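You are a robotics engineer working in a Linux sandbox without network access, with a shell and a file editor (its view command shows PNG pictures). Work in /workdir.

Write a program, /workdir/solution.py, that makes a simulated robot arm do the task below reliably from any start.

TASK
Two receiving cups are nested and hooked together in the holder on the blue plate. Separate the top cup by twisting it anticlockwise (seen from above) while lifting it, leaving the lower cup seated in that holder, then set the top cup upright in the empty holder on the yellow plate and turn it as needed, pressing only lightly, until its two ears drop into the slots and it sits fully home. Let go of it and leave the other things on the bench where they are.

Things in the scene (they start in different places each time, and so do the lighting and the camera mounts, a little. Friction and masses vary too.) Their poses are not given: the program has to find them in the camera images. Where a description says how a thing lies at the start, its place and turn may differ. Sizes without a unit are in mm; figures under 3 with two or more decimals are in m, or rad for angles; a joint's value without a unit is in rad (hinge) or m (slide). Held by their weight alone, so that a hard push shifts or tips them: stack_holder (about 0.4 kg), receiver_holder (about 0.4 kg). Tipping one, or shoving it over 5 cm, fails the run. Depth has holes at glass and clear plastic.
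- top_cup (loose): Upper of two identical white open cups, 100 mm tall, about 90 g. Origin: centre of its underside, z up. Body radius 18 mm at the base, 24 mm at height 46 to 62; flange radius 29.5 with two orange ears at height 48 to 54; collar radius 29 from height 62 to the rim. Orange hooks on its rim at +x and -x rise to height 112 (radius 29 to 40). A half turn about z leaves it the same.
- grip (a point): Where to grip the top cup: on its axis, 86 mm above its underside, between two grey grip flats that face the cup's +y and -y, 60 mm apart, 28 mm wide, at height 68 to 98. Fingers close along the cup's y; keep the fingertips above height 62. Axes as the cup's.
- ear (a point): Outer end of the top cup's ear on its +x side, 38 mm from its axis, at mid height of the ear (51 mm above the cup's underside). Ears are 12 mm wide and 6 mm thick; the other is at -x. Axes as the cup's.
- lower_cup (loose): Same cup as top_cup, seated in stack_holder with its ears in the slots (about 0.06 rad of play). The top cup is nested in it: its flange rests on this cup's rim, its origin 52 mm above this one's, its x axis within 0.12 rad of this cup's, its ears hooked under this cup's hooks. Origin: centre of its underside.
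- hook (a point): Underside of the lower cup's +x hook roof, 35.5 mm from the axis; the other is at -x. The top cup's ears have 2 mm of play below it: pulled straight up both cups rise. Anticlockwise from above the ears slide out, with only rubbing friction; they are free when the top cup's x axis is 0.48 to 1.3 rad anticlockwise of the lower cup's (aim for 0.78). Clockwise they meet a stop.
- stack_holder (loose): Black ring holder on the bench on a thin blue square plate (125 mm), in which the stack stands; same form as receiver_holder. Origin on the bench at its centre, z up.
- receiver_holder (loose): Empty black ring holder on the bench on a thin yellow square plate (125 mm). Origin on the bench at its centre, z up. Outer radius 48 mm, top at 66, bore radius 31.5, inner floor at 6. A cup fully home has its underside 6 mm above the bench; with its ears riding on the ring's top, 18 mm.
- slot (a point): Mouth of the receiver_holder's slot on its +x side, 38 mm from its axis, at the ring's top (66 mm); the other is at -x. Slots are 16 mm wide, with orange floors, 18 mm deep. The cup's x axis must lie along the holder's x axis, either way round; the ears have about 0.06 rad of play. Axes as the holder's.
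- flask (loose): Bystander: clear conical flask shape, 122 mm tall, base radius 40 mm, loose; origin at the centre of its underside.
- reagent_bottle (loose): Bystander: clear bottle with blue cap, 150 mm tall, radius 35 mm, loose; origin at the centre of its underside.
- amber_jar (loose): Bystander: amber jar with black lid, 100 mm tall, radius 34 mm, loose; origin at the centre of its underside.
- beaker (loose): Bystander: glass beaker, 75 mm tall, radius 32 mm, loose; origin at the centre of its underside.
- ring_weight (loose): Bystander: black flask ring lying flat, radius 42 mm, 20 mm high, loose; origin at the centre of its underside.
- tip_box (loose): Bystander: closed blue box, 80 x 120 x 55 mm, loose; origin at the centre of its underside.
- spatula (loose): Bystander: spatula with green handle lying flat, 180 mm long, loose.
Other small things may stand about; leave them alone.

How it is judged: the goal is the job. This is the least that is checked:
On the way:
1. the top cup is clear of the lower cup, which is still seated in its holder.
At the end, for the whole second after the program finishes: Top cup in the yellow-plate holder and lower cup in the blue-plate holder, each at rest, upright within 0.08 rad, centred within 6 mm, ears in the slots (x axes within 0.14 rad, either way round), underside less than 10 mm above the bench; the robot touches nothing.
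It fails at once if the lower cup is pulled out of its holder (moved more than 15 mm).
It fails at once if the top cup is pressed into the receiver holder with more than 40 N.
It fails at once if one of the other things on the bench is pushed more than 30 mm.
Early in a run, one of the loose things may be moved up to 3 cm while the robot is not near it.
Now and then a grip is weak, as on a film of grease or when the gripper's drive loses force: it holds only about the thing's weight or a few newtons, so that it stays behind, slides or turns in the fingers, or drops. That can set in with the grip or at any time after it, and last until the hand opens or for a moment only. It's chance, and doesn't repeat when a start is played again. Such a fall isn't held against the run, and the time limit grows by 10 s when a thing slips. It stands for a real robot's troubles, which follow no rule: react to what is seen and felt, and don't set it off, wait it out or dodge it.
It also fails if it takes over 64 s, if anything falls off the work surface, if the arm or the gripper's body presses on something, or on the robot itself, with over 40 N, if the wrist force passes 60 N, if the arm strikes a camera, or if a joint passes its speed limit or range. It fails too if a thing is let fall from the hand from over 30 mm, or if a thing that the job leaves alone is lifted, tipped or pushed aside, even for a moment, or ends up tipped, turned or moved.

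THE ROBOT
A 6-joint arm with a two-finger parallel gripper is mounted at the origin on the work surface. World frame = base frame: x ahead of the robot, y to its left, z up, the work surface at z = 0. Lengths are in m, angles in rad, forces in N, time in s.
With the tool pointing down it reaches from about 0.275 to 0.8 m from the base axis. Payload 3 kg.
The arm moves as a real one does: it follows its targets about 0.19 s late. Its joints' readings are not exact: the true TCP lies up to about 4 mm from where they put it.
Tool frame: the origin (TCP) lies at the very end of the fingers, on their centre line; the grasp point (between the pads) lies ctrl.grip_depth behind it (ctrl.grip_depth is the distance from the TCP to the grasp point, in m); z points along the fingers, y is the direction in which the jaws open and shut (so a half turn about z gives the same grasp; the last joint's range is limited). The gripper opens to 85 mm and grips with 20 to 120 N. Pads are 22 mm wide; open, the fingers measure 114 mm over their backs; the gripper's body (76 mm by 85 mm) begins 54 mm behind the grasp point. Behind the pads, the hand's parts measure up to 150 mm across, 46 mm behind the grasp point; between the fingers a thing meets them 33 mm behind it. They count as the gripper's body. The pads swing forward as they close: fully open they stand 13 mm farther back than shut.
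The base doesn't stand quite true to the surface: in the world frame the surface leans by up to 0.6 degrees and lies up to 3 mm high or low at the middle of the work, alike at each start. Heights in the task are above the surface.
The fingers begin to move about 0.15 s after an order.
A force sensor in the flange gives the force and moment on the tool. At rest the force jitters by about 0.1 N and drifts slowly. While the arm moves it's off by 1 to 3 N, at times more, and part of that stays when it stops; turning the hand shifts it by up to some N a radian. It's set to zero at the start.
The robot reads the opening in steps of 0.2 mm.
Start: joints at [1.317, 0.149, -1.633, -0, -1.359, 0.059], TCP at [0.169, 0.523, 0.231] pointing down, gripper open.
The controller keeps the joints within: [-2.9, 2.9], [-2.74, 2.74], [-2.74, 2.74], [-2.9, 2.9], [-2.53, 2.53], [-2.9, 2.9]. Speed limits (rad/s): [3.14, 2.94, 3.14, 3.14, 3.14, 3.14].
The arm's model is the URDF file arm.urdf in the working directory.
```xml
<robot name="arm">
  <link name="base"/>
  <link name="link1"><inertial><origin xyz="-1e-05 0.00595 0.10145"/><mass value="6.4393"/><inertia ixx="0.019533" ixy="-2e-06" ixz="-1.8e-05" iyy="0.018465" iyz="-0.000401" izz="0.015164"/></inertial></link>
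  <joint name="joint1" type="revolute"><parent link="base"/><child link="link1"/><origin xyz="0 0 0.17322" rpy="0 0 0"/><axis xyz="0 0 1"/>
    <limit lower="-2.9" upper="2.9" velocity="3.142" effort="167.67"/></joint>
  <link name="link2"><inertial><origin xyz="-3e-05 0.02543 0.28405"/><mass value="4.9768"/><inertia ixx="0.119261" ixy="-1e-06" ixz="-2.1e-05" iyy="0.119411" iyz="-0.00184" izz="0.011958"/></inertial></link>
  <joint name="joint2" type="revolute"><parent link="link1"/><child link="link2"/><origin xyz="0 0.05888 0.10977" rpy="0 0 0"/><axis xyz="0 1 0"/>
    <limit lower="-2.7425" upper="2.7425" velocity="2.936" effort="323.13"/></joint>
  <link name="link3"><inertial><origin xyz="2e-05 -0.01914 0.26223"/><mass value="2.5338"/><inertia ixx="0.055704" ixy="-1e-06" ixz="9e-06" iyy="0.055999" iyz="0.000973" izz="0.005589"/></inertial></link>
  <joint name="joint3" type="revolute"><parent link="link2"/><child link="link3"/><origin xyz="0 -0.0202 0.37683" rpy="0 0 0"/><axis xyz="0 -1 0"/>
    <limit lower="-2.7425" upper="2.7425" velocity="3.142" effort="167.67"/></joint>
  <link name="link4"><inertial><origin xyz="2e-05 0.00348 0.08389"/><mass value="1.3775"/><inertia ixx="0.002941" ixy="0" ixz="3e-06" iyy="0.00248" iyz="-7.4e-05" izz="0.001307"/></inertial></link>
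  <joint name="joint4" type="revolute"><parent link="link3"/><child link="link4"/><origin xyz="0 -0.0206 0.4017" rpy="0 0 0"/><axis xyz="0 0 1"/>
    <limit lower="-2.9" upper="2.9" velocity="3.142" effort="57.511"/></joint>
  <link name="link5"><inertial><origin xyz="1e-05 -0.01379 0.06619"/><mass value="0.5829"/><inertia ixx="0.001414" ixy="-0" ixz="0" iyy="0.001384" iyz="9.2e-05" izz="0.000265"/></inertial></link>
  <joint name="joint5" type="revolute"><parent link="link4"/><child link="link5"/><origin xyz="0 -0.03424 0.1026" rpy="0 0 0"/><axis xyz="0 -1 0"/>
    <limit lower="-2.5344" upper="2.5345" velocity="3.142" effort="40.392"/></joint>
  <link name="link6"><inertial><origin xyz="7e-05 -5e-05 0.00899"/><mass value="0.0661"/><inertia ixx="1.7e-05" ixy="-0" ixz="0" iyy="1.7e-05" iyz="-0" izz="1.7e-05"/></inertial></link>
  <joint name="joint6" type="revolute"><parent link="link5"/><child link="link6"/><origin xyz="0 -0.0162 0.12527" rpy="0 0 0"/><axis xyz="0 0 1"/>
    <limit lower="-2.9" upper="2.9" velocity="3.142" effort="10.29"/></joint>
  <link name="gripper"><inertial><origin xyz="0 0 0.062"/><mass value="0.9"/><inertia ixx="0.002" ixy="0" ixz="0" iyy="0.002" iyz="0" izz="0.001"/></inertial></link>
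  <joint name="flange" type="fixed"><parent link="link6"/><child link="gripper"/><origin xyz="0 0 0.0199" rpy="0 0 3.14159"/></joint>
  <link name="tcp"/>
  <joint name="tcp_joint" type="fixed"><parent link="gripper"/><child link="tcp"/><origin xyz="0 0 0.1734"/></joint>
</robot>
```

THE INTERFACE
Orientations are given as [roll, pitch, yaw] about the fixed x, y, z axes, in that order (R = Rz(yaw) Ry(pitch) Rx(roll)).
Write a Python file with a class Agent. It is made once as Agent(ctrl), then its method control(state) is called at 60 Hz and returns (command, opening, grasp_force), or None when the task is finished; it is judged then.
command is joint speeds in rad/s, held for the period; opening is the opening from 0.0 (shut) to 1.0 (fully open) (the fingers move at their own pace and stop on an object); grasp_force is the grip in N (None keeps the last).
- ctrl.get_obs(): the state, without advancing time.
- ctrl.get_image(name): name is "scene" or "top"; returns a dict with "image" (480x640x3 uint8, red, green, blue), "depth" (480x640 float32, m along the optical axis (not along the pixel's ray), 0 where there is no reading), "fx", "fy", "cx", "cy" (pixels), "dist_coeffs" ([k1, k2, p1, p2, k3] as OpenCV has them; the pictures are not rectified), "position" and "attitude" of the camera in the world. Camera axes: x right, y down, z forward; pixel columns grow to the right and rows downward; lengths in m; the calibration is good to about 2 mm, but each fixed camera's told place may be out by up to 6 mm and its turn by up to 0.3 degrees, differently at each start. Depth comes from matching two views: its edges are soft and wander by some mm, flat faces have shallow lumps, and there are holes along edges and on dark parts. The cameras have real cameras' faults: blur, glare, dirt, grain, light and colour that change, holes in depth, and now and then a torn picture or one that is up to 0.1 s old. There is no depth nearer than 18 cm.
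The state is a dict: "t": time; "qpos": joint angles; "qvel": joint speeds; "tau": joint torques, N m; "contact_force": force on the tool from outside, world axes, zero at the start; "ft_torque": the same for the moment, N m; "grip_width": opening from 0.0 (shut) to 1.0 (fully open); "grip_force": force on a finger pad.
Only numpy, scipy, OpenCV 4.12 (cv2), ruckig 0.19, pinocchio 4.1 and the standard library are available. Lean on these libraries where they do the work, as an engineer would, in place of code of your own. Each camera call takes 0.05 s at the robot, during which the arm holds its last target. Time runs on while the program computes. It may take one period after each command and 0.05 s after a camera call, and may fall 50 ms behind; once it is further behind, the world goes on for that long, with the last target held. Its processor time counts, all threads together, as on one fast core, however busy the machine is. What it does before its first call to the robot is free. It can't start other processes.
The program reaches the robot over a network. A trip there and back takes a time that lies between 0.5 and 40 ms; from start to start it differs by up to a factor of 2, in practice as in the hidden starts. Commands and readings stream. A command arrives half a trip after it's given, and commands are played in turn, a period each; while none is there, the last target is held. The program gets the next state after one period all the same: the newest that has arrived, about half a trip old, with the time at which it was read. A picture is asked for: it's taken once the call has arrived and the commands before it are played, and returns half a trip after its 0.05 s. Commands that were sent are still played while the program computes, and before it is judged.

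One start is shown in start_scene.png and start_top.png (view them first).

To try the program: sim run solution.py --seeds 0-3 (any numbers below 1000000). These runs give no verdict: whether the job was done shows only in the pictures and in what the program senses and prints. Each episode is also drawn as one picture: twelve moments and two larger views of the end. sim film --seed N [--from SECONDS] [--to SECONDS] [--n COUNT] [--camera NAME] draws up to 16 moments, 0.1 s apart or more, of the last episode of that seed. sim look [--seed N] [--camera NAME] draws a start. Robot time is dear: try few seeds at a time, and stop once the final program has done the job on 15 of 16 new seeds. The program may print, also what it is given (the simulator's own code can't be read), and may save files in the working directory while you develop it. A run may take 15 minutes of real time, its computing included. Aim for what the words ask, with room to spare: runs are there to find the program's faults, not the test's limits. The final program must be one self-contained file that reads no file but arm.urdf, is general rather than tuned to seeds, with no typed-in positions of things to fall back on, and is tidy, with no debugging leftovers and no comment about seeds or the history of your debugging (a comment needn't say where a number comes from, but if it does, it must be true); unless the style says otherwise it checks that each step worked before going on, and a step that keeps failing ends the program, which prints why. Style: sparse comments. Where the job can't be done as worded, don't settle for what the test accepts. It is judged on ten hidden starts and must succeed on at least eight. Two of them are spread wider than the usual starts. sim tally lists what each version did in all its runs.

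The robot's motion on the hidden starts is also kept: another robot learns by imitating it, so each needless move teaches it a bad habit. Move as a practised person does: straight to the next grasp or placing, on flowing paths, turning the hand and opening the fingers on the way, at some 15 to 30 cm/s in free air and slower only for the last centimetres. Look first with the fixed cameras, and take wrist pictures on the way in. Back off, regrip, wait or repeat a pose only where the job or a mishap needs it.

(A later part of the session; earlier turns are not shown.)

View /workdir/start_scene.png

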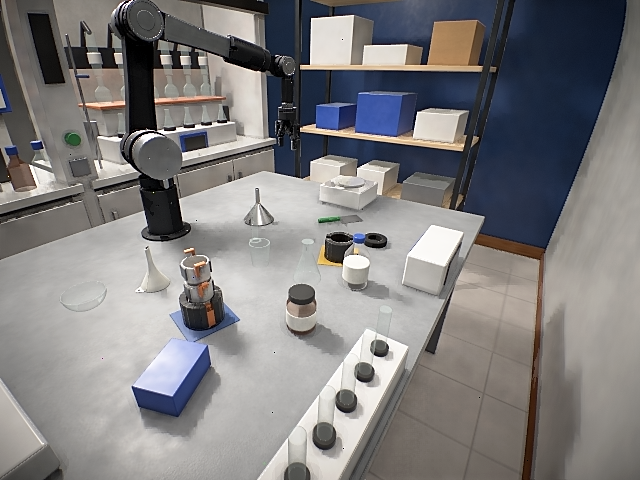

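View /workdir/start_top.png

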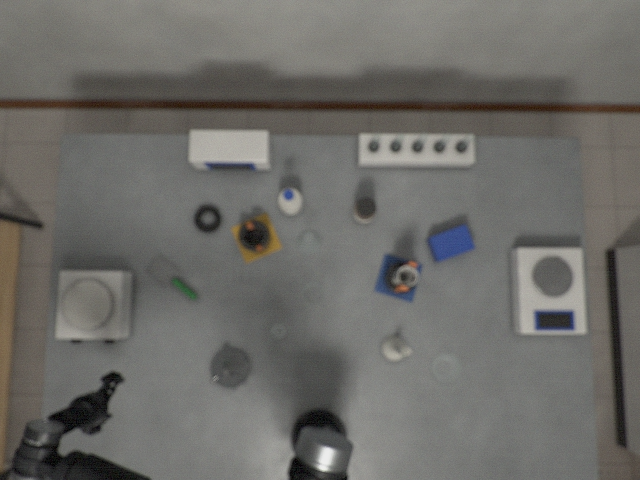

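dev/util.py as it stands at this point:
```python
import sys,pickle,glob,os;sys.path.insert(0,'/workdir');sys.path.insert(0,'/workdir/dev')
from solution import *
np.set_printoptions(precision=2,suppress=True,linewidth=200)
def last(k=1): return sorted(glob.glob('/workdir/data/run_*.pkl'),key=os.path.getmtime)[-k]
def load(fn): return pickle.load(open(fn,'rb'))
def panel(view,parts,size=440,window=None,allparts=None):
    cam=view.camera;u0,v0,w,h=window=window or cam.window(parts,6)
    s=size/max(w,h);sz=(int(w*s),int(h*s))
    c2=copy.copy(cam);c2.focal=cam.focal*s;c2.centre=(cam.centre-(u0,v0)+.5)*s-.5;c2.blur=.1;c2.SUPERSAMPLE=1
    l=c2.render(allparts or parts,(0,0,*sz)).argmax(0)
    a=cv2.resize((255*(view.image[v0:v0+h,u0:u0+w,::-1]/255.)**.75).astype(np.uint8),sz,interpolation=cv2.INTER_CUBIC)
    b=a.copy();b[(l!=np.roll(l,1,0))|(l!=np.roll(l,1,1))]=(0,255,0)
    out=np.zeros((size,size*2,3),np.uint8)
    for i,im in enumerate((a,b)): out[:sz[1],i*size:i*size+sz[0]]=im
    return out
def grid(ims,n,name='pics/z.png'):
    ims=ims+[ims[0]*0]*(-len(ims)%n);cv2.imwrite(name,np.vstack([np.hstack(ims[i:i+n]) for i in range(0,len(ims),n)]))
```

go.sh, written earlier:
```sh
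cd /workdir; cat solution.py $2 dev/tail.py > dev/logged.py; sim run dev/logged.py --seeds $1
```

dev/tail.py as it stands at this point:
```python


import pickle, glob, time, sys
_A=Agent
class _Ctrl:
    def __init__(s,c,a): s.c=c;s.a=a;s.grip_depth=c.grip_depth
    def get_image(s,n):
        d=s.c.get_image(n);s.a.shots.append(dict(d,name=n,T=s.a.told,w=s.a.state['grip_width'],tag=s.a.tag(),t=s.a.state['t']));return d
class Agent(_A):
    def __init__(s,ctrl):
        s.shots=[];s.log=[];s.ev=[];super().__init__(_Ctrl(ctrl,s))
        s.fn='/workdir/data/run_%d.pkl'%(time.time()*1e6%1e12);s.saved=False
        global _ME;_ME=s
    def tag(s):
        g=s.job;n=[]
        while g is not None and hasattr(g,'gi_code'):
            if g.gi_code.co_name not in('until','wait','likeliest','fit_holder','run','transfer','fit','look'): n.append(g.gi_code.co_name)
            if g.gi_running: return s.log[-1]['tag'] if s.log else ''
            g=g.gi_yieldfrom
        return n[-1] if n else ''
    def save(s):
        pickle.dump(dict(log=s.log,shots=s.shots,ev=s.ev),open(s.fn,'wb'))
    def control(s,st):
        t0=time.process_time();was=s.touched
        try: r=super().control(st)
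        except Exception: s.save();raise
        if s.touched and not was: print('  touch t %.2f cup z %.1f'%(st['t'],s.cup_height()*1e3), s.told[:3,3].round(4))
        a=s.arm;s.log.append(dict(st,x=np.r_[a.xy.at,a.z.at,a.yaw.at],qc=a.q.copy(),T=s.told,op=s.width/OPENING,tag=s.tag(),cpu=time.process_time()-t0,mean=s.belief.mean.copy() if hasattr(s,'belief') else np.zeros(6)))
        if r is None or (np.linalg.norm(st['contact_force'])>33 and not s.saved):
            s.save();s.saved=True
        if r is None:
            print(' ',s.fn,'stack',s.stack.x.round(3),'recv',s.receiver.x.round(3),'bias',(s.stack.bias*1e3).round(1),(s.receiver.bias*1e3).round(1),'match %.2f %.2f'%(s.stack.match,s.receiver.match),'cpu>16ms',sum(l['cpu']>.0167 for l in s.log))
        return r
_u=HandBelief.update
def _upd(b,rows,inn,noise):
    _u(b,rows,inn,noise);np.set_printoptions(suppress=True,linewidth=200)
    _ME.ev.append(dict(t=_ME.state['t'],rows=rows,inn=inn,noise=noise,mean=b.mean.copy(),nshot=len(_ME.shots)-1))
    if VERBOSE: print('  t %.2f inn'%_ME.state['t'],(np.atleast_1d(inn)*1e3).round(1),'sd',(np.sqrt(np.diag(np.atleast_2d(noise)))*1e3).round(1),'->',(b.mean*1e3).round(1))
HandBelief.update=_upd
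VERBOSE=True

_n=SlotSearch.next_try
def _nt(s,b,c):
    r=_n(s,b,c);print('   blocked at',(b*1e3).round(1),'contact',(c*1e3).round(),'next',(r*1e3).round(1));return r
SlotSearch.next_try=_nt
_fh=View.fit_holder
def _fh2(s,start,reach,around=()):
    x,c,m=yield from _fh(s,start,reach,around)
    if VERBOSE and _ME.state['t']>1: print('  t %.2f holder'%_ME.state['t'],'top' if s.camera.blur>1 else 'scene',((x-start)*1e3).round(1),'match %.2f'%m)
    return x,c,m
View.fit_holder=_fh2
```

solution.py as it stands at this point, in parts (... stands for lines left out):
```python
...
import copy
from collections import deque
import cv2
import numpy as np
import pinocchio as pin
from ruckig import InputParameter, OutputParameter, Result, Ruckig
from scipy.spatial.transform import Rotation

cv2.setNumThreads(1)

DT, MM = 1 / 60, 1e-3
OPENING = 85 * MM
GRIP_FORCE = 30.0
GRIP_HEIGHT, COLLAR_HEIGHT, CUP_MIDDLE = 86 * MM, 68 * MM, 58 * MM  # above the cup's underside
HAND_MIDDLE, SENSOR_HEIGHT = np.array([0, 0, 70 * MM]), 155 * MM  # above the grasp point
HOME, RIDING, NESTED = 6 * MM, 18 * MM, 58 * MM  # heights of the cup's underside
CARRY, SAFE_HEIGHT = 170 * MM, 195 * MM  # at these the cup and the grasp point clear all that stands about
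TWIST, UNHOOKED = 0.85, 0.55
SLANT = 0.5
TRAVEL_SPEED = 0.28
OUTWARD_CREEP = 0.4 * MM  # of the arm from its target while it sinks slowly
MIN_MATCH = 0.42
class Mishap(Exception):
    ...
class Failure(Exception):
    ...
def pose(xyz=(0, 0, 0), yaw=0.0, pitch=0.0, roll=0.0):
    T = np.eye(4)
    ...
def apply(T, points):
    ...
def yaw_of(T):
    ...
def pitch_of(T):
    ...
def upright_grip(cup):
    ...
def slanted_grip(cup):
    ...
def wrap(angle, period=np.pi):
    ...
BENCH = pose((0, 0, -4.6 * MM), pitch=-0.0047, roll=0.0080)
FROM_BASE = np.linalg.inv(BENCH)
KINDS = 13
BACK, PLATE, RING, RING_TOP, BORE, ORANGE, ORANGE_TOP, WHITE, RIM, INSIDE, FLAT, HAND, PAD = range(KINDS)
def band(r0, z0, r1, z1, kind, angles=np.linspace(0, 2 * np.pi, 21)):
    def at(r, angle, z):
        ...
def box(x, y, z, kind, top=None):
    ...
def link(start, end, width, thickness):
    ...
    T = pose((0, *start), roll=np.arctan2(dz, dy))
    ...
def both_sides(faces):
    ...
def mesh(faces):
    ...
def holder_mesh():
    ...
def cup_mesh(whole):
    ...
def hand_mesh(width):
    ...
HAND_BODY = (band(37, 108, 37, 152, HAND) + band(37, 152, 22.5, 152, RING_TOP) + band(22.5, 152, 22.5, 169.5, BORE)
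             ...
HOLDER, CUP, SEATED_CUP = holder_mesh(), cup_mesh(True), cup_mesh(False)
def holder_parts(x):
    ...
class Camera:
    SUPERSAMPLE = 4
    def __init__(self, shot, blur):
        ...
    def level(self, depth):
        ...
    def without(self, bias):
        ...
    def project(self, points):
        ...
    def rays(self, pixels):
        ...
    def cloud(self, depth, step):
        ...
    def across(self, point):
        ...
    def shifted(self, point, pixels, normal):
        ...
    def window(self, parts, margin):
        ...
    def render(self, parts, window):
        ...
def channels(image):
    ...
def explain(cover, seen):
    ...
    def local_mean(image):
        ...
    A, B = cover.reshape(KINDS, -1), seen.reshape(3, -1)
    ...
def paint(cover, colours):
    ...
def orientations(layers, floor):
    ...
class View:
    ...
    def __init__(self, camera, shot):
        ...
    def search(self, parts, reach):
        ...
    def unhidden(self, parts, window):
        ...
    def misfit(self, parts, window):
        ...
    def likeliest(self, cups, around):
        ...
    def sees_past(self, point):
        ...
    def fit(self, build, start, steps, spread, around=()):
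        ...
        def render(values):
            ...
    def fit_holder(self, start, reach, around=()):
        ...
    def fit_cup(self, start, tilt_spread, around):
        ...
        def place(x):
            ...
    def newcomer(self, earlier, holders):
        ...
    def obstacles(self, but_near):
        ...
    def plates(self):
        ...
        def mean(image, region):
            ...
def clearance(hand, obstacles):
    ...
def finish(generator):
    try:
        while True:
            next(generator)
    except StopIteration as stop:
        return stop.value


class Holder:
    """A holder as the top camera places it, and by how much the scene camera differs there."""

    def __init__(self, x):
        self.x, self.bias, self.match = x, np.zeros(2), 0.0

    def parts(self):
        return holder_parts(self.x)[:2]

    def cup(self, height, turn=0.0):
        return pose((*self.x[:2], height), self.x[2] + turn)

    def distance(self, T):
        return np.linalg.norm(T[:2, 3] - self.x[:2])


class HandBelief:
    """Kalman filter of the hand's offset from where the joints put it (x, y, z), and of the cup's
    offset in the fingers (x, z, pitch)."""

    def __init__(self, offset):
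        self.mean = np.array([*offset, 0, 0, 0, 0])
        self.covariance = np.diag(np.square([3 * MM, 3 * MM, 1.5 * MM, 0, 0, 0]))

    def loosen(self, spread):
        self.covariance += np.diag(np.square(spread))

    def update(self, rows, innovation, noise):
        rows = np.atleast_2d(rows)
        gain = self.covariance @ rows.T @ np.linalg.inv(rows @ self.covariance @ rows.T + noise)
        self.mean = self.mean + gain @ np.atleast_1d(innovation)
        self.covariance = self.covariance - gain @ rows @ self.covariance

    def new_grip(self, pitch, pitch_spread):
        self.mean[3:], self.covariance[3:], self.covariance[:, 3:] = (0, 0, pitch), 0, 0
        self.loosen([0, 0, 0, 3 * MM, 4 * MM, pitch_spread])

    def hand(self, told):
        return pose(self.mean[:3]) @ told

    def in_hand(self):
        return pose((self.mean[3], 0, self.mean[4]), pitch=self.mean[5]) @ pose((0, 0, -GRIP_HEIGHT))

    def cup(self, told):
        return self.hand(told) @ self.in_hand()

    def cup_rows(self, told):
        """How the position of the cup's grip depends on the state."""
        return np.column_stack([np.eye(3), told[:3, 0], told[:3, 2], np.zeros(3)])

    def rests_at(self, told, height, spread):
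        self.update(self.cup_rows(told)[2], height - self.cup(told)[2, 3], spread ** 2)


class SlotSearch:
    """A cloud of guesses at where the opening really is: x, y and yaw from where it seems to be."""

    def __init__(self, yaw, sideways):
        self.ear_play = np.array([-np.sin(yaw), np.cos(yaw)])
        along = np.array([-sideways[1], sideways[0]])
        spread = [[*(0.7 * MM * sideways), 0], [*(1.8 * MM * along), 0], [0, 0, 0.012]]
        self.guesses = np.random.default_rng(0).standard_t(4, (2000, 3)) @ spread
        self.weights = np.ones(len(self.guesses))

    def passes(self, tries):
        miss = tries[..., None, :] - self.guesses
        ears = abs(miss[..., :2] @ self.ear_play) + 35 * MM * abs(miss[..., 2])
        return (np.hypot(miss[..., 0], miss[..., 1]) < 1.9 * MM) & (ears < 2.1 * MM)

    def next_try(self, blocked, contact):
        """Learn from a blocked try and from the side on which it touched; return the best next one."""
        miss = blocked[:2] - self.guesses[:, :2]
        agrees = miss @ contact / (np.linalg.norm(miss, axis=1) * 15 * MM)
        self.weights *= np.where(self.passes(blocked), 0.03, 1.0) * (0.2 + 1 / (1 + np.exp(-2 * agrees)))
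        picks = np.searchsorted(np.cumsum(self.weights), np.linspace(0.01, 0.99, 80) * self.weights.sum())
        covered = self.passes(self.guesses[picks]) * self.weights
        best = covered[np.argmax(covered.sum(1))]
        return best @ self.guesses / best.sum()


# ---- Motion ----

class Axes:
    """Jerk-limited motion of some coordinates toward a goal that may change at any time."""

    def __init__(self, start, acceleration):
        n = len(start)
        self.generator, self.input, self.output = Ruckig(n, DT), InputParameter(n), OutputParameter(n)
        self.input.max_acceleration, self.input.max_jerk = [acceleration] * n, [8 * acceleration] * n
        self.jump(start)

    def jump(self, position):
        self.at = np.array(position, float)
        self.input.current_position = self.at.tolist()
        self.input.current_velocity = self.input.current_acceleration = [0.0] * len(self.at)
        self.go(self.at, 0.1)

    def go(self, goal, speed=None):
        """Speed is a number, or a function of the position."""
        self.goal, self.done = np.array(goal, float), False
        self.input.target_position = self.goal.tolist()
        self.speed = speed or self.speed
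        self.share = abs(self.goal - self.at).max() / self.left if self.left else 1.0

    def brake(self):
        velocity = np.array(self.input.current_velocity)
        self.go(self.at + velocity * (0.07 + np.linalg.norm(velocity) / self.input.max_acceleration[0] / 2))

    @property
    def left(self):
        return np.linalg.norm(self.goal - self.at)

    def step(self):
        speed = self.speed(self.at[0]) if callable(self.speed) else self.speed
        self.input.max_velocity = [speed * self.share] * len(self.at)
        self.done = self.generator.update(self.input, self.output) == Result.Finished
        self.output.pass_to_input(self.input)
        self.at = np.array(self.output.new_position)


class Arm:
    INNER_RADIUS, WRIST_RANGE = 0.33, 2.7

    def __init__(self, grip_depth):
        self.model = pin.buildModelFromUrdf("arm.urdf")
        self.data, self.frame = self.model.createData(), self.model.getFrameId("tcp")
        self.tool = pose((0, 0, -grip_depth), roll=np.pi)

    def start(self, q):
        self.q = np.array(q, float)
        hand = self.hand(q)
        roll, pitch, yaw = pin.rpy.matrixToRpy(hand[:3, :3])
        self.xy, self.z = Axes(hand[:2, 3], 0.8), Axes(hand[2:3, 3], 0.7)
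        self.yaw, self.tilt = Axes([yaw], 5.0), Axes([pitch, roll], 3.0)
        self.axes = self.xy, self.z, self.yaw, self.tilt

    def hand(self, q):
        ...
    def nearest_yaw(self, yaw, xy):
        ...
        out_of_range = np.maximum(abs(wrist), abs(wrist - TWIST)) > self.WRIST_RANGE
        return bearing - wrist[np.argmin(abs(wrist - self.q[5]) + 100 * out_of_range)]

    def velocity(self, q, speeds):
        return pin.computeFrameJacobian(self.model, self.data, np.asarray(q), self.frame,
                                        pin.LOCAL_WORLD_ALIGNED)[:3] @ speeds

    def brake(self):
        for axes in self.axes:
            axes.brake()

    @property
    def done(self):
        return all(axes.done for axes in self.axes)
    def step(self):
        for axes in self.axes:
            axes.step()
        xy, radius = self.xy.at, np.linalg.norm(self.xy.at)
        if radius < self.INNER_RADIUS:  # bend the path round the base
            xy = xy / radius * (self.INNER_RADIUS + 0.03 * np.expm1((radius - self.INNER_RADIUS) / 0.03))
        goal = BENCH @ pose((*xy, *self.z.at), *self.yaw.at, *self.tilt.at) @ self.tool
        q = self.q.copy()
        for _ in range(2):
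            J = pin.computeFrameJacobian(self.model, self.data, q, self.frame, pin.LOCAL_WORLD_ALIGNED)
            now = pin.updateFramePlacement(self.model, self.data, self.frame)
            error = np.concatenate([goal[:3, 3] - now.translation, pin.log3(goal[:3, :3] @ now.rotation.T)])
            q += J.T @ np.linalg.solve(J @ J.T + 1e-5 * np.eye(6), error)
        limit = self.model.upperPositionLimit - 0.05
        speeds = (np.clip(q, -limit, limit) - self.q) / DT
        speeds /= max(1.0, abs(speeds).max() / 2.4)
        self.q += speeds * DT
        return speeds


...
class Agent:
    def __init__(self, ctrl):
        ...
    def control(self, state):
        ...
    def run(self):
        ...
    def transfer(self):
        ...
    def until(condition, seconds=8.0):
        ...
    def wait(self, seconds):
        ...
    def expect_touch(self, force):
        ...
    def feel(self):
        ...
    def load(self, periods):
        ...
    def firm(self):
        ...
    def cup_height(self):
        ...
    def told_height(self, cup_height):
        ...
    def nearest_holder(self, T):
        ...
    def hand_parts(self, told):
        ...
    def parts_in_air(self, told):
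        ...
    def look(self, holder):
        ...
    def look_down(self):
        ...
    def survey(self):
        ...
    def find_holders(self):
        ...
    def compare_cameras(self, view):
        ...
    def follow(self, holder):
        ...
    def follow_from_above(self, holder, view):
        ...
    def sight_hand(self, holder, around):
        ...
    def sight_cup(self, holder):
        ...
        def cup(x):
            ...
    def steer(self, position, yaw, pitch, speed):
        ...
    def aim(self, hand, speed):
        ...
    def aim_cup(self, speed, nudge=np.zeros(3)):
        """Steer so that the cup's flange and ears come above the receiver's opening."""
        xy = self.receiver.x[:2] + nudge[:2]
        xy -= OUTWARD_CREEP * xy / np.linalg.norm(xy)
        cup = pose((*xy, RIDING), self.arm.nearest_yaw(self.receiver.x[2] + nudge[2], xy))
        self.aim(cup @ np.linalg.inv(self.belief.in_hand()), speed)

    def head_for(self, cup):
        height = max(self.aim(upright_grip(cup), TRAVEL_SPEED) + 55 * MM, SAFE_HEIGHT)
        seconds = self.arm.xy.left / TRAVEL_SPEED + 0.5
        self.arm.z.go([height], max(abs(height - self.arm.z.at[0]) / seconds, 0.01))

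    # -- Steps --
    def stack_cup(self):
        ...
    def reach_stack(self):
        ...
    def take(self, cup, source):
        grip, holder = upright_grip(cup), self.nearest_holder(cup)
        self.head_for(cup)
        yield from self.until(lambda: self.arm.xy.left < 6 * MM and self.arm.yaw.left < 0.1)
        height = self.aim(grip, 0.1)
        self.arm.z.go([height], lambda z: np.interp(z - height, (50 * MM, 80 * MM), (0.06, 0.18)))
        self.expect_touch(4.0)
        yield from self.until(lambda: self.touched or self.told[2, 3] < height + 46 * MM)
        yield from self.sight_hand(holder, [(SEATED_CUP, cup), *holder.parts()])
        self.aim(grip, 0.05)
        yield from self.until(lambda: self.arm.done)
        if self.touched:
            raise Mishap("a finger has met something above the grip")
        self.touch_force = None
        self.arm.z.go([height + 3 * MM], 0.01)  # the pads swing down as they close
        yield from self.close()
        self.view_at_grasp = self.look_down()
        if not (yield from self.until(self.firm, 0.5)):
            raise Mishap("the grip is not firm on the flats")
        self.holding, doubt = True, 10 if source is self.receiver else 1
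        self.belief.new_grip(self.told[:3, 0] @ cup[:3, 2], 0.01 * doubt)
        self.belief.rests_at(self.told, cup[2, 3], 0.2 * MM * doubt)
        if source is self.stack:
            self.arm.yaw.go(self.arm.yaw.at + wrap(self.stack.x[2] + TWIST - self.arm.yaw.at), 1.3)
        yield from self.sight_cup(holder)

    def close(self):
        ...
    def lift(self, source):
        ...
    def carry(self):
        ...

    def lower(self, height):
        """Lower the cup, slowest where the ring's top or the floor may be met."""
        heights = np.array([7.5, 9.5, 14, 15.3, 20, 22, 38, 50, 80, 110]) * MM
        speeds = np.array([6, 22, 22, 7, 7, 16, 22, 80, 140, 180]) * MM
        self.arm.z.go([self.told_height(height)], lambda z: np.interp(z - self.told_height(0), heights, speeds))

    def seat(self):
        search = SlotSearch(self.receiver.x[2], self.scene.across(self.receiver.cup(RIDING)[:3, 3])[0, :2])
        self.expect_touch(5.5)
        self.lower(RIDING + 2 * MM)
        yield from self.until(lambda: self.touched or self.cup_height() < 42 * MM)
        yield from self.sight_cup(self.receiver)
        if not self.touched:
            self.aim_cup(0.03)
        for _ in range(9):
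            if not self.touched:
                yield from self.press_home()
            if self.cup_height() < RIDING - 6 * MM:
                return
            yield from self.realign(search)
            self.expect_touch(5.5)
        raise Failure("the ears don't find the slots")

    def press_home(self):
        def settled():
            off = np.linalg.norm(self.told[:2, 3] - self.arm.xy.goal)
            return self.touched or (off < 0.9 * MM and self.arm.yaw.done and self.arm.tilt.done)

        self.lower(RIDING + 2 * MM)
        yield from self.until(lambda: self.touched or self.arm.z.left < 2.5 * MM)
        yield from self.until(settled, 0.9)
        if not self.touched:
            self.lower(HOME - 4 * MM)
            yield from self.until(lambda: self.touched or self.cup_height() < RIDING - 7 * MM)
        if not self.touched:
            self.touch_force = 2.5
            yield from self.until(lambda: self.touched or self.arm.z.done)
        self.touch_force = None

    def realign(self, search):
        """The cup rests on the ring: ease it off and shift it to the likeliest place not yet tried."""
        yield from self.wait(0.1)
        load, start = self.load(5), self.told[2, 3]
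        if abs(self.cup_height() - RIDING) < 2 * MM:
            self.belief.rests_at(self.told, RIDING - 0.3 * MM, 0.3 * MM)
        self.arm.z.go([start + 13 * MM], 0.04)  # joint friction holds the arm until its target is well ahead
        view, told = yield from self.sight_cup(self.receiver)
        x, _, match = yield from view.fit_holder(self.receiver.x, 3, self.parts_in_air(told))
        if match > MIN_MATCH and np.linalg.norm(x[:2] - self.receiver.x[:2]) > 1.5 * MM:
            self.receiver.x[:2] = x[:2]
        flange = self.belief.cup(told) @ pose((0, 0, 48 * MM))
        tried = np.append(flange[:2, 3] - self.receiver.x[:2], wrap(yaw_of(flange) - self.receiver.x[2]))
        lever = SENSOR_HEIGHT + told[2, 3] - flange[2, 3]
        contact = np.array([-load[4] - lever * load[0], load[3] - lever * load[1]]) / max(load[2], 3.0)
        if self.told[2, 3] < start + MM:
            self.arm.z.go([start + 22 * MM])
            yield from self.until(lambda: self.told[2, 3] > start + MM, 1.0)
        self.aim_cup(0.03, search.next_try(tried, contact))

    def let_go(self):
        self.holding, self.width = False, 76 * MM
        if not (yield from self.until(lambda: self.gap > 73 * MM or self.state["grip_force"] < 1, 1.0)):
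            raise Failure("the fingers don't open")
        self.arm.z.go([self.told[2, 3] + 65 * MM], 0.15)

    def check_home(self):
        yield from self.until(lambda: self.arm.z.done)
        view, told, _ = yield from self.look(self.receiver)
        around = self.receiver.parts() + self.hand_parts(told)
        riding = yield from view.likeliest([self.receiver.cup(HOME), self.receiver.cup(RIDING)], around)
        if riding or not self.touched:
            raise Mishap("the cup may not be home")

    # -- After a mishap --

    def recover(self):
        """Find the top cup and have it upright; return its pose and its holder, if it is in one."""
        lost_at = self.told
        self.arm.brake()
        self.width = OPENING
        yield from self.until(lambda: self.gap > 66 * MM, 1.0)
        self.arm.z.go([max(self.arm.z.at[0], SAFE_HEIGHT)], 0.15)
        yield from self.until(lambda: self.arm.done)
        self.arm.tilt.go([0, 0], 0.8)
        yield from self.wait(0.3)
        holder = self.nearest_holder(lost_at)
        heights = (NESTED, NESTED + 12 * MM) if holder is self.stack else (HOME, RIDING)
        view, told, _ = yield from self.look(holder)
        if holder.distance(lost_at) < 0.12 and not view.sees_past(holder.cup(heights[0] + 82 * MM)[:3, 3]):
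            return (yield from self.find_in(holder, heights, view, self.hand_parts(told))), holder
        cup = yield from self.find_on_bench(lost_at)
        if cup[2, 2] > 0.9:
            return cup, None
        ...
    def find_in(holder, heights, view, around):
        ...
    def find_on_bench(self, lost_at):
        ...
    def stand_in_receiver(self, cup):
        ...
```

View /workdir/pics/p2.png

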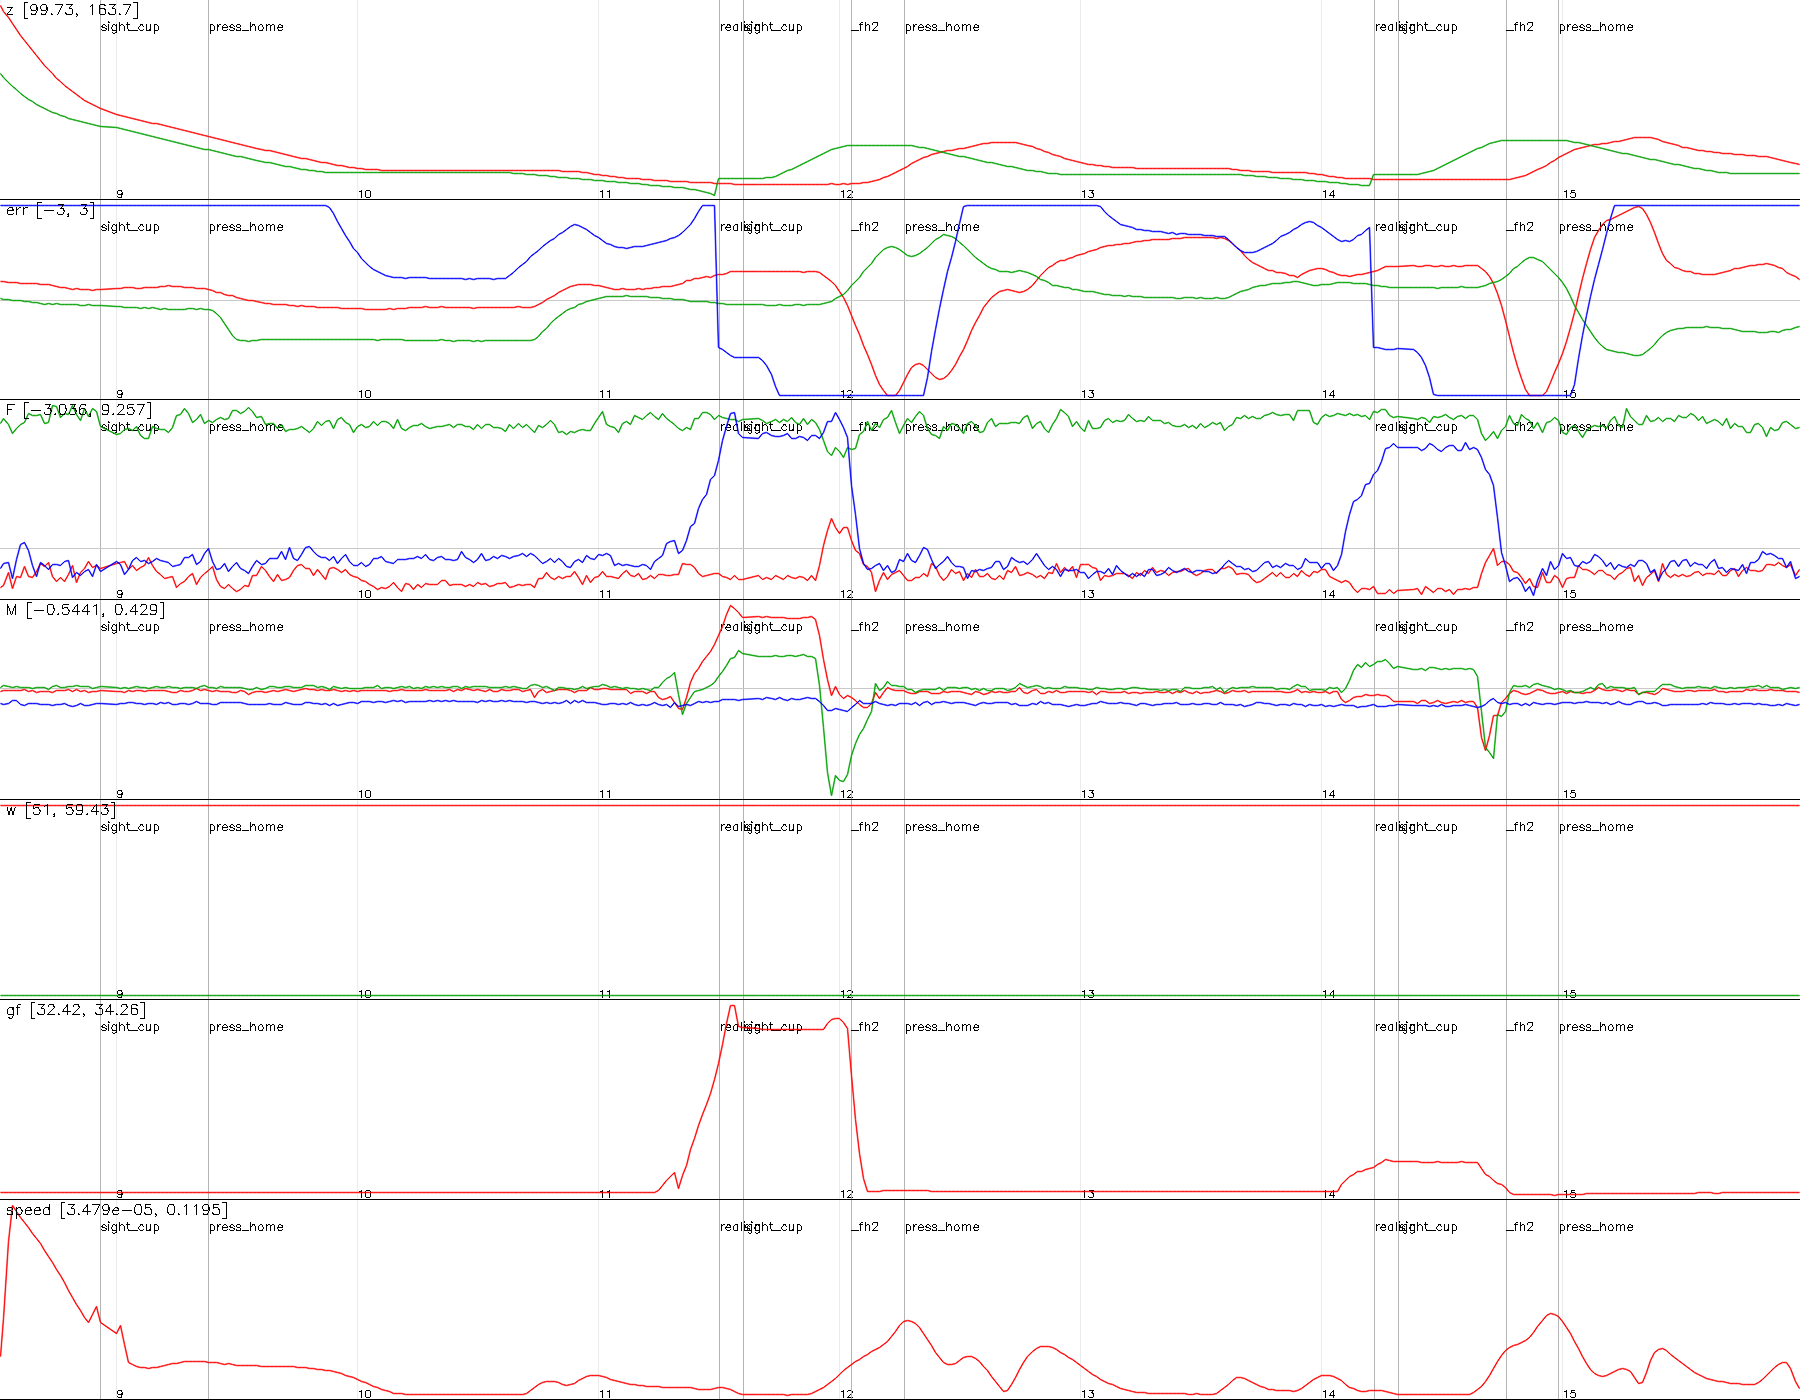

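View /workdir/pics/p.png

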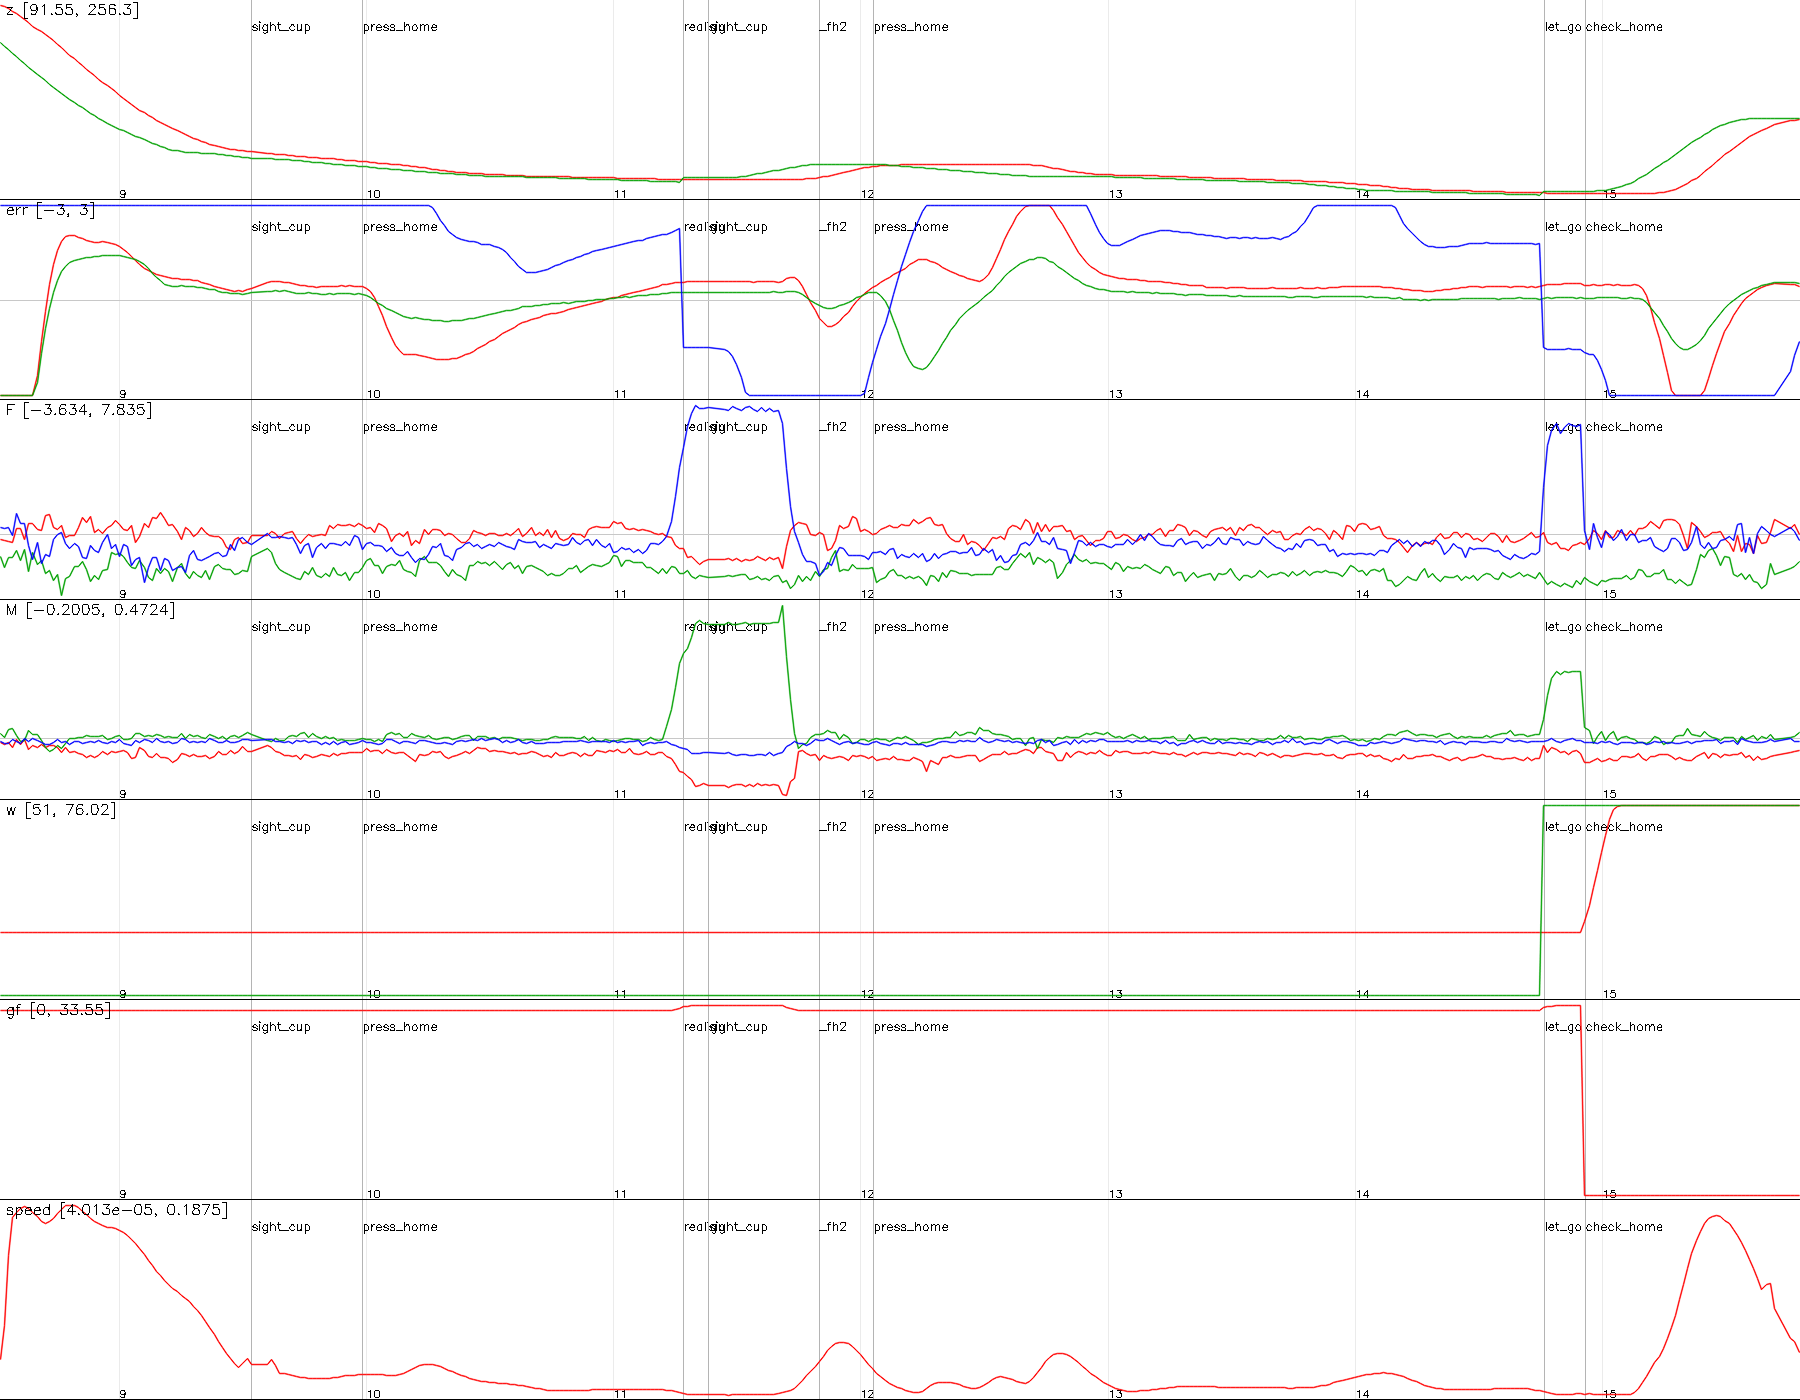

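```bash
cd /workdir; cat > dev/j1.py <<'E'
from util import *
from scipy.signal import lfilter
for fn in sorted(glob.glob('data/run_*.pkl'),key=os.path.getmtime)[2:]:
    L=load(fn)['log'];g=lambda k:np.array([l[k] for l in L]);t=g('t');q=g('qpos')[:,0];qc=g('qc')[:,0];tau=g('tau')[:,0];F=g('contact_force')
    tt=np.arange(0,t[-1],1/600);a=np.exp(-1/600/.07);y=np.interp(t-.13,tt,lfilter([1-a],[1,-a],np.interp(tt,t,qc)-qc[0]))+qc[0]
    e=y-q;I=np.cumsum(e*np.gradient(t));A=[];b=[];sl=[]
    for i in range(0,len(t)-20,5):
        j=i+20
        if np.ptp(q[i:j])<2e-4 and abs(F[i:j,2]).max()<3 and t[i]>2: A.append([e[j-3:j].mean()-e[i:i+3].mean(),I[j-2]-I[i+1]]);b.append(tau[j-2]-tau[i+1])
    v=np.gradient(cv2.blur(q[:,None],(1,7))[:,0],t+np.arange(len(t))*1e-9);m=(abs(v)>.004)&(abs(v)<.03)
    print(np.linalg.lstsq(A,b,rcond=None)[0].round(),'slide',np.median(abs(tau[m])).round(1),'max stuck',abs(tau[(abs(v)<.001)&(t>3)]).max().round(1))
E
python3 dev/j1.py
```

```text
[2359. 9267.] slide 11.6 max stuck 14.3
[2231. 7875.] slide 11.8 max stuck 14.8
[2662. 6838.] slide 11.5 max stuck 13.2
[2451. 7791.] slide 11.7 max stuck 12.0
[2450. 9601.] slide 11.7 max stuck 14.4
[2724. 6490.] slide 11.6 max stuck 13.4
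[2486. 9095.] slide 11.6 max stuck 14.2
[1855. 8051.] slide 11.7 max stuck 12.0
[2751. 6403.] slide 11.7 max stuck 15.2
[1864. 8641.] slide 11.7 max stuck 13.7
[3273. 8763.] slide 11.6 max stuck 14.2
[2201. 8818.] slide 11.7 max stuck 14.8
[2200. 7308.] slide 11.7 max stuck 12.4
[  4819. -10082.] slide 11.5 max stuck 13.6
[2303. 8823.] slide 11.5 max stuck 15.0
```

```bash
cd /workdir; python3 - <<'E'
s=open('solution.py').read()
def rep(a,b):
    global s
    assert s.count(a)==1,(s.count(a),a)
    s=s.replace(a,b)
a=s.index("    def next_try");b=s.index("# ---- Motion ----")
s=s[:a]+'''    def blocked(self, at, contact):
        """Learn from a place where the cup was stopped, and from the side on which it touched."""
        miss = at[:2] - self.guesses[:, :2]
        agrees = miss @ contact / (np.linalg.norm(miss, axis=1) * 15 * MM)
        self.weights *= np.where(self.passes(at), 0.03, 1.0) * (0.2 + 1 / (1 + np.exp(-2 * agrees)))

    def swept(self, at, direction, distance):
        """For each step of a slide, the guesses that would have let the cup in by then."""
        steps = np.linspace(0, distance, 16)
        return steps, np.logical_or.accumulate(self.passes(at + np.outer(steps, np.append(direction, 0))))

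    def slid(self, at, direction, distance):
        self.weights *= np.where(self.swept(at, direction, distance)[1][-1], 0.03, 1.0)

    def best_slide(self, at, direction):
        """How far to slide along a direction or against it; zero if neither is likely to do."""
        steps, passed = max((self.swept(at, direction, reach) for reach in (9 * MM, -9 * MM)),
                            key=lambda slide: slide[1][-1] @ self.weights)
        chances = passed @ self.weights / self.weights.sum()
        return steps[np.argmax(chances > 0.93 * chances[-1])] if chances[-1] > 0.33 else 0.0

    def best_place(self):
        picks = np.searchsorted(np.cumsum(self.weights), np.linspace(0.01, 0.99, 80) * self.weights.sum())
        covered = self.passes(self.guesses[picks]) * self.weights
        best = covered[np.argmax(covered.sum(1))]
        return best @ self.guesses / best.sum()


'''+s[b:]
rep("""    INNER_RADIUS, WRIST_RANGE = 0.33, 2.7
""","""    INNER_RADIUS, WRIST_RANGE = 0.33, 2.7
    BASE_FRICTION, BASE_STIFFNESS = 11.7, 2400.0  # N m and N m/rad, from logged torques
""")
rep("""        self.axes = self.xy, self.z, self.yaw, self.tilt
""","""        self.axes = self.xy, self.z, self.yaw, self.tilt
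        self.lead, self.lead_sent, self.lead_kept = 0.0, 0.0, 0.0
""")
rep("""    def brake(self):
        for axes in self.axes:""","""    def unstick(self, direction, torque, pressing):
        \"\"\"Load the base joint up to its friction so that it starts at once. The servo's integrator takes the
        load over, except while the tool presses on something.\"\"\"
        self.lead += (self.BASE_FRICTION * direction - torque) / self.BASE_STIFFNESS
        self.lead_kept = 1.0 if pressing else np.exp(-DT / 0.3)

    def brake(self):
        for axes in self.axes:""")
rep("""        self.q += speeds * DT
""","""        self.q += speeds * DT
        speeds[0] += (self.lead - self.lead_sent) / DT
        self.lead, self.lead_sent = self.lead * self.lead_kept, self.lead
""")
a=s.index("    def seat(self)");b=s.index("    def let_go")
s=s[:a]+'''    def seat(self):
        search = SlotSearch(self.receiver.x[2], self.scene.across(self.receiver.cup(RIDING)[:3, 3])[0, :2])
        self.expect_touch(RING_TOUCH)
        self.lower(RIDING + 2 * MM)
        yield from self.until(lambda: self.touched or self.cup_height() < 41 * MM)
        yield from self.sight_cup(self.receiver)
        if not self.touched:
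            self.aim_cup(0.03)
            self.start_at_once()
        for _ in range(10):
            if not self.touched:
                yield from self.press_home()
            if self.cup_height() < RIDING - 6 * MM:
                return
            yield from self.realign(search)
        raise Failure("the ears don't find the slots")

    def press_home(self):
        self.lower(HOME - 4 * MM)
        yield from self.until(lambda: self.touched or self.cup_height() < RIDING - 7 * MM)
        if not self.touched:
            self.touch_force = FLOOR_TOUCH
            yield from self.until(lambda: self.touched or self.arm.z.done)
        self.touch_force = None

    def realign(self, search):
        """The cup rests on the ring: look, then slide it in or shift it to the likeliest place not yet tried."""
        yield from self.wait(0.07)
        load = self.load(3)
        if abs(self.cup_height() - RIDING) < 2 * MM:
            self.belief.rests_at(self.told, RIDING - 0.3 * MM, 0.7 * MM)
        view, told = yield from self.sight_cup(self.receiver)
        if self.cup_height() < RIDING - 6 * MM:
            return
        if search.weights.min() < 1:  # an earlier try may have dragged the holder
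            x, _, match = yield from view.fit_holder(self.receiver.x, 3, self.parts_in_air(told))
            if match > MIN_MATCH and np.linalg.norm(x[:2] - self.receiver.x[:2]) > 1.5 * MM:
                self.receiver.x[:2] = x[:2]
        flange = self.belief.cup(told) @ pose((0, 0, 48 * MM))
        at = np.append(flange[:2, 3] - self.receiver.x[:2], wrap(yaw_of(flange) - self.receiver.x[2]))
        lever = SENSOR_HEIGHT + told[2, 3] - flange[2, 3]
        search.blocked(at, np.array([-load[4] - lever * load[0], load[3] - lever * load[1]]) / max(load[2], 3.0))
        distance = search.best_slide(at, self.round_base())
        if distance and abs(self.cup_height() - RIDING) < 3 * MM and flange[2, 2] > 0.999:
            search.slid(at, self.round_base(), (yield from self.slide(distance)))
        else:
            yield from self.shift(search.best_place())

    def slide(self, distance):
        """Slide the cup on the ring until it drops in, by the base joint alone, which keeps the height."""
        start, target, sign = self.told[:2, 3], self.arm.xy.at, np.sign(distance)
        direction = sign * self.round_base()

        def gone():
            return (self.told[:2, 3] - start) @ direction

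        def dropped():
            return self.load(2)[2] < 2.0

        self.arm.z.go([self.told[2, 3] - 0.3 * MM], 0.01)
        self.arm.unstick(sign, self.state["tau"][0], pressing=True)
        self.arm.xy.go(target + direction * (abs(distance) + 4 * MM), 0.007)
        yield from self.until(lambda: dropped() or gone() > abs(distance) or np.linalg.norm(self.load(2)[:3]) > 18, 2.5)
        self.arm.lead = 0.0
        self.arm.xy.jump(target + direction * (gone() + 0.7 * MM))
        if (yield from self.until(dropped, 0.25)):
            self.wrenches.extend([self.unloaded] * self.wrenches.maxlen)
            self.expect_touch(RING_TOUCH)
        return sign * gone()

    def shift(self, place):
        start = self.told[2, 3]
        self.arm.z.go([start + 22 * MM], 0.035)  # joint friction holds the arm until its target is well ahead
        yield from self.until(lambda: self.told[2, 3] > start + 0.7 * MM, 1.5)
        self.aim_cup(0.03, place)
        self.start_at_once()
        self.lower(RIDING + 3 * MM)
        yield from self.wait(0.3)
        self.expect_touch(RING_TOUCH)
        yield from self.until(lambda: self.touched or self.arm.done)

'''+s[b:]
rep("""    def head_for(self, cup):""","""    def round_base(self):
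        x, y = self.told[:2, 3]
        return np.array([-y, x]) / np.hypot(x, y)

    def start_at_once(self):
        way = (self.arm.xy.goal - self.told[:2, 3]) @ self.round_base()
        if abs(way) > 0.5 * MM:
            self.arm.unstick(np.sign(way), self.state["tau"][0], pressing=False)

    def head_for(self, cup):""")
rep("""        self.aim(grip, 0.05)
""","""        self.aim(grip, 0.05)
        self.start_at_once()
""")
rep("GRIP_FORCE = 30.0\n","GRIP_FORCE, RING_TOUCH, FLOOR_TOUCH = 30.0, 5.5, 2.5\n")
open('solution.py','w').write(s)
s=open('dev/tail.py').read()
a=s.index("_n=SlotSearch");b=s.index("_fh=View")
s=s[:a]+'''def _spy(cls,name):
    f=getattr(cls,name)
    def g(s,*a):
        r=f(s,*a);print('   t %.2f'%_ME.state['t'],name,*[np.round(np.array(x)*1e3,1) for x in a],'->',None if r is None else np.round(np.array(r)*1e3,1));return r
    setattr(cls,name,g)
for _n in('blocked','slid','best_slide','best_place'): _spy(SlotSearch,_n)
'''+s[b:]
open('dev/tail.py','w').write(s)
E
bash dev/go.sh 7-9 | grep -v 'drawn\|t [1-8]\.'
```

```text
seed 7: ran (18.4 s, 0.07 s of it while the program computed)
  peaks (forces smoothed over 0.04 s; joint_speed as a share of its limit): {'wrist_N': 12.33, 'joint_speed': 0.39}
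  printed:
      t 10.03 inn [-2.1 -0.3 -2.8 -1.4  1.4] sd [ 0.8  1.7  0.6  1.  24.2] -> [-8.1 -2.9 -0.5  1.4 -0.8  2.5]
      touch t 11.27 cup z 17.5 [0.6014 0.2034 0.1048]
      t 11.33 inn [0.3] sd [0.7] -> [-8.1 -2.9 -0.5  1.4 -0.8  2.5]
      t 11.78 inn [-0.  -0.1 -0.2 -0.9 -1.4] sd [ 0.8  1.7  0.6  0.8 27.9] -> [-7.8 -3.7 -0.3  1.2 -0.9  2.2]
       t 11.78 blocked [ 0.6 -0.7  0. ] [1.2 5.2] -> None
       t 11.78 best_slide [ 0.6 -0.7  0. ] [-320.4  947.3] -> 3.6
       t 12.08 slid [ 0.6 -0.7  0. ] [-320.4  947.3] 0.5 -> None
      touch t 12.80 cup z 16.8 [0.6029 0.2055 0.1041]
      t 13.32 inn [-0.2  0.1 -0.3 -0.7 -3.8] sd [ 0.8  1.7  0.6  0.9 28.4] -> [-7.7 -4.  -0.3  1.2 -1.   1.8]
      t 13.53 holder scene [  0.4   0.  -11.5] match 0.70
       t 13.53 blocked [2.3 1.1 0.3] [ 53.5 -41.8] -> None
       t 13.53 best_slide [2.3 1.1 0.3] [-322.5  946.6] -> 0.0
       t 13.53 best_place -> [-1.   2.   0.4]
      touch t 16.07 cup z 6.0 [0.5999 0.2068 0.0933]
    The top cup is home in the receiver.
      /workdir/data/run_220156390511.pkl stack [ 0.472 -0.21  -0.34  -0.23 ] recv [0.594 0.201 0.451] bias [6.9 0.2] [ 9.1 -0. ] match 0.80 0.81 cpu>16ms 6
seed 8: ran (15.04 s)
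  peaks (forces smoothed over 0.04 s; joint_speed as a share of its limit): {'wrist_N': 12.38, 'joint_speed': 0.4}
  printed:
      t 9.34 inn [-1.8  0.3 -0.7  0.1 -6.2] sd [ 0.7  1.7  0.5  0.9 22.8] -> [-0.6 -3.5 -1.3 -0.4  0.   0.5]
      touch t 10.68 cup z 16.5 [ 0.6143 -0.3064  0.1037]
      t 10.74 inn [1.5] sd [0.7] -> [-0.5 -3.7 -1.2 -0.3  0.1  0.5]
      t 11.19 inn [-0.7  0.1 -0.1  0.5  0.3] sd [ 0.7  1.5  0.5  0.7 24.3] -> [-1.1 -3.4 -1.3 -0.2  0.3  0.3]
       t 11.19 blocked [0.5 0.6 1.4] [-17.3  38.2] -> None
       t 11.19 best_slide [0.5 0.6 1.4] [446.3 894.9] -> -1.8
       t 11.56 slid [0.5 0.6 1.4] [446.3 894.9] -0.5 -> None
      touch t 12.71 cup z 6.3 [ 0.6132 -0.3078  0.0934]
    The top cup is home in the receiver.
      /workdir/data/run_220156546826.pkl stack [0.524 0.295 0.355 0.362] recv [ 0.613 -0.31  -0.179] bias [ 7.  -5.1] [7.4 0. ] match 0.80 1.06 cpu>16ms 19
seed 9: ran (15.64 s, 0.12 s of it while the program computed)
  peaks (forces smoothed over 0.04 s; joint_speed as a share of its limit): {'wrist_N': 14.01, 'joint_speed': 0.4}
  printed:
      t 9.86 inn [ 2.   0.6  1.6 -1.6  1. ] sd [ 0.8  1.7  0.7  1.1 28.1] -> [ 4.1  2.5  0.8  0.2 -2.2  0.7]
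      touch t 11.03 cup z 17.7 [0.519  0.2437 0.1051]
      t 11.09 inn [0.1] sd [0.7] -> [ 4.2  2.5  0.8  0.2 -2.2  0.7]
      t 11.54 inn [ 0.3  0.2 -0.  -0.8 -6.1] sd [ 0.8  1.6  0.8  0.9 30.9] -> [ 4.6  1.9  1.   0.1 -2.3  0. ]
       t 11.54 blocked [ 0.6 -0.6  0. ] [28.1 -1.7] -> None
       t 11.54 best_slide [ 0.6 -0.6  0. ] [-425.1  905.1] -> 3.6
       t 11.96 slid [ 0.6 -0.6  0. ] [-425.1  905.1] 1.4 -> None
      touch t 13.31 cup z 6.0 [0.518  0.2457 0.0934]
    The top cup is home in the receiver.
      /workdir/data/run_220156500945.pkl stack [ 0.618 -0.119  0.326  0.374] recv [0.523 0.246 0.571] bias [-9.9 -2.8] [-11.5  -1.8] match 0.84 0.93 cpu>16ms 3
3 run
```

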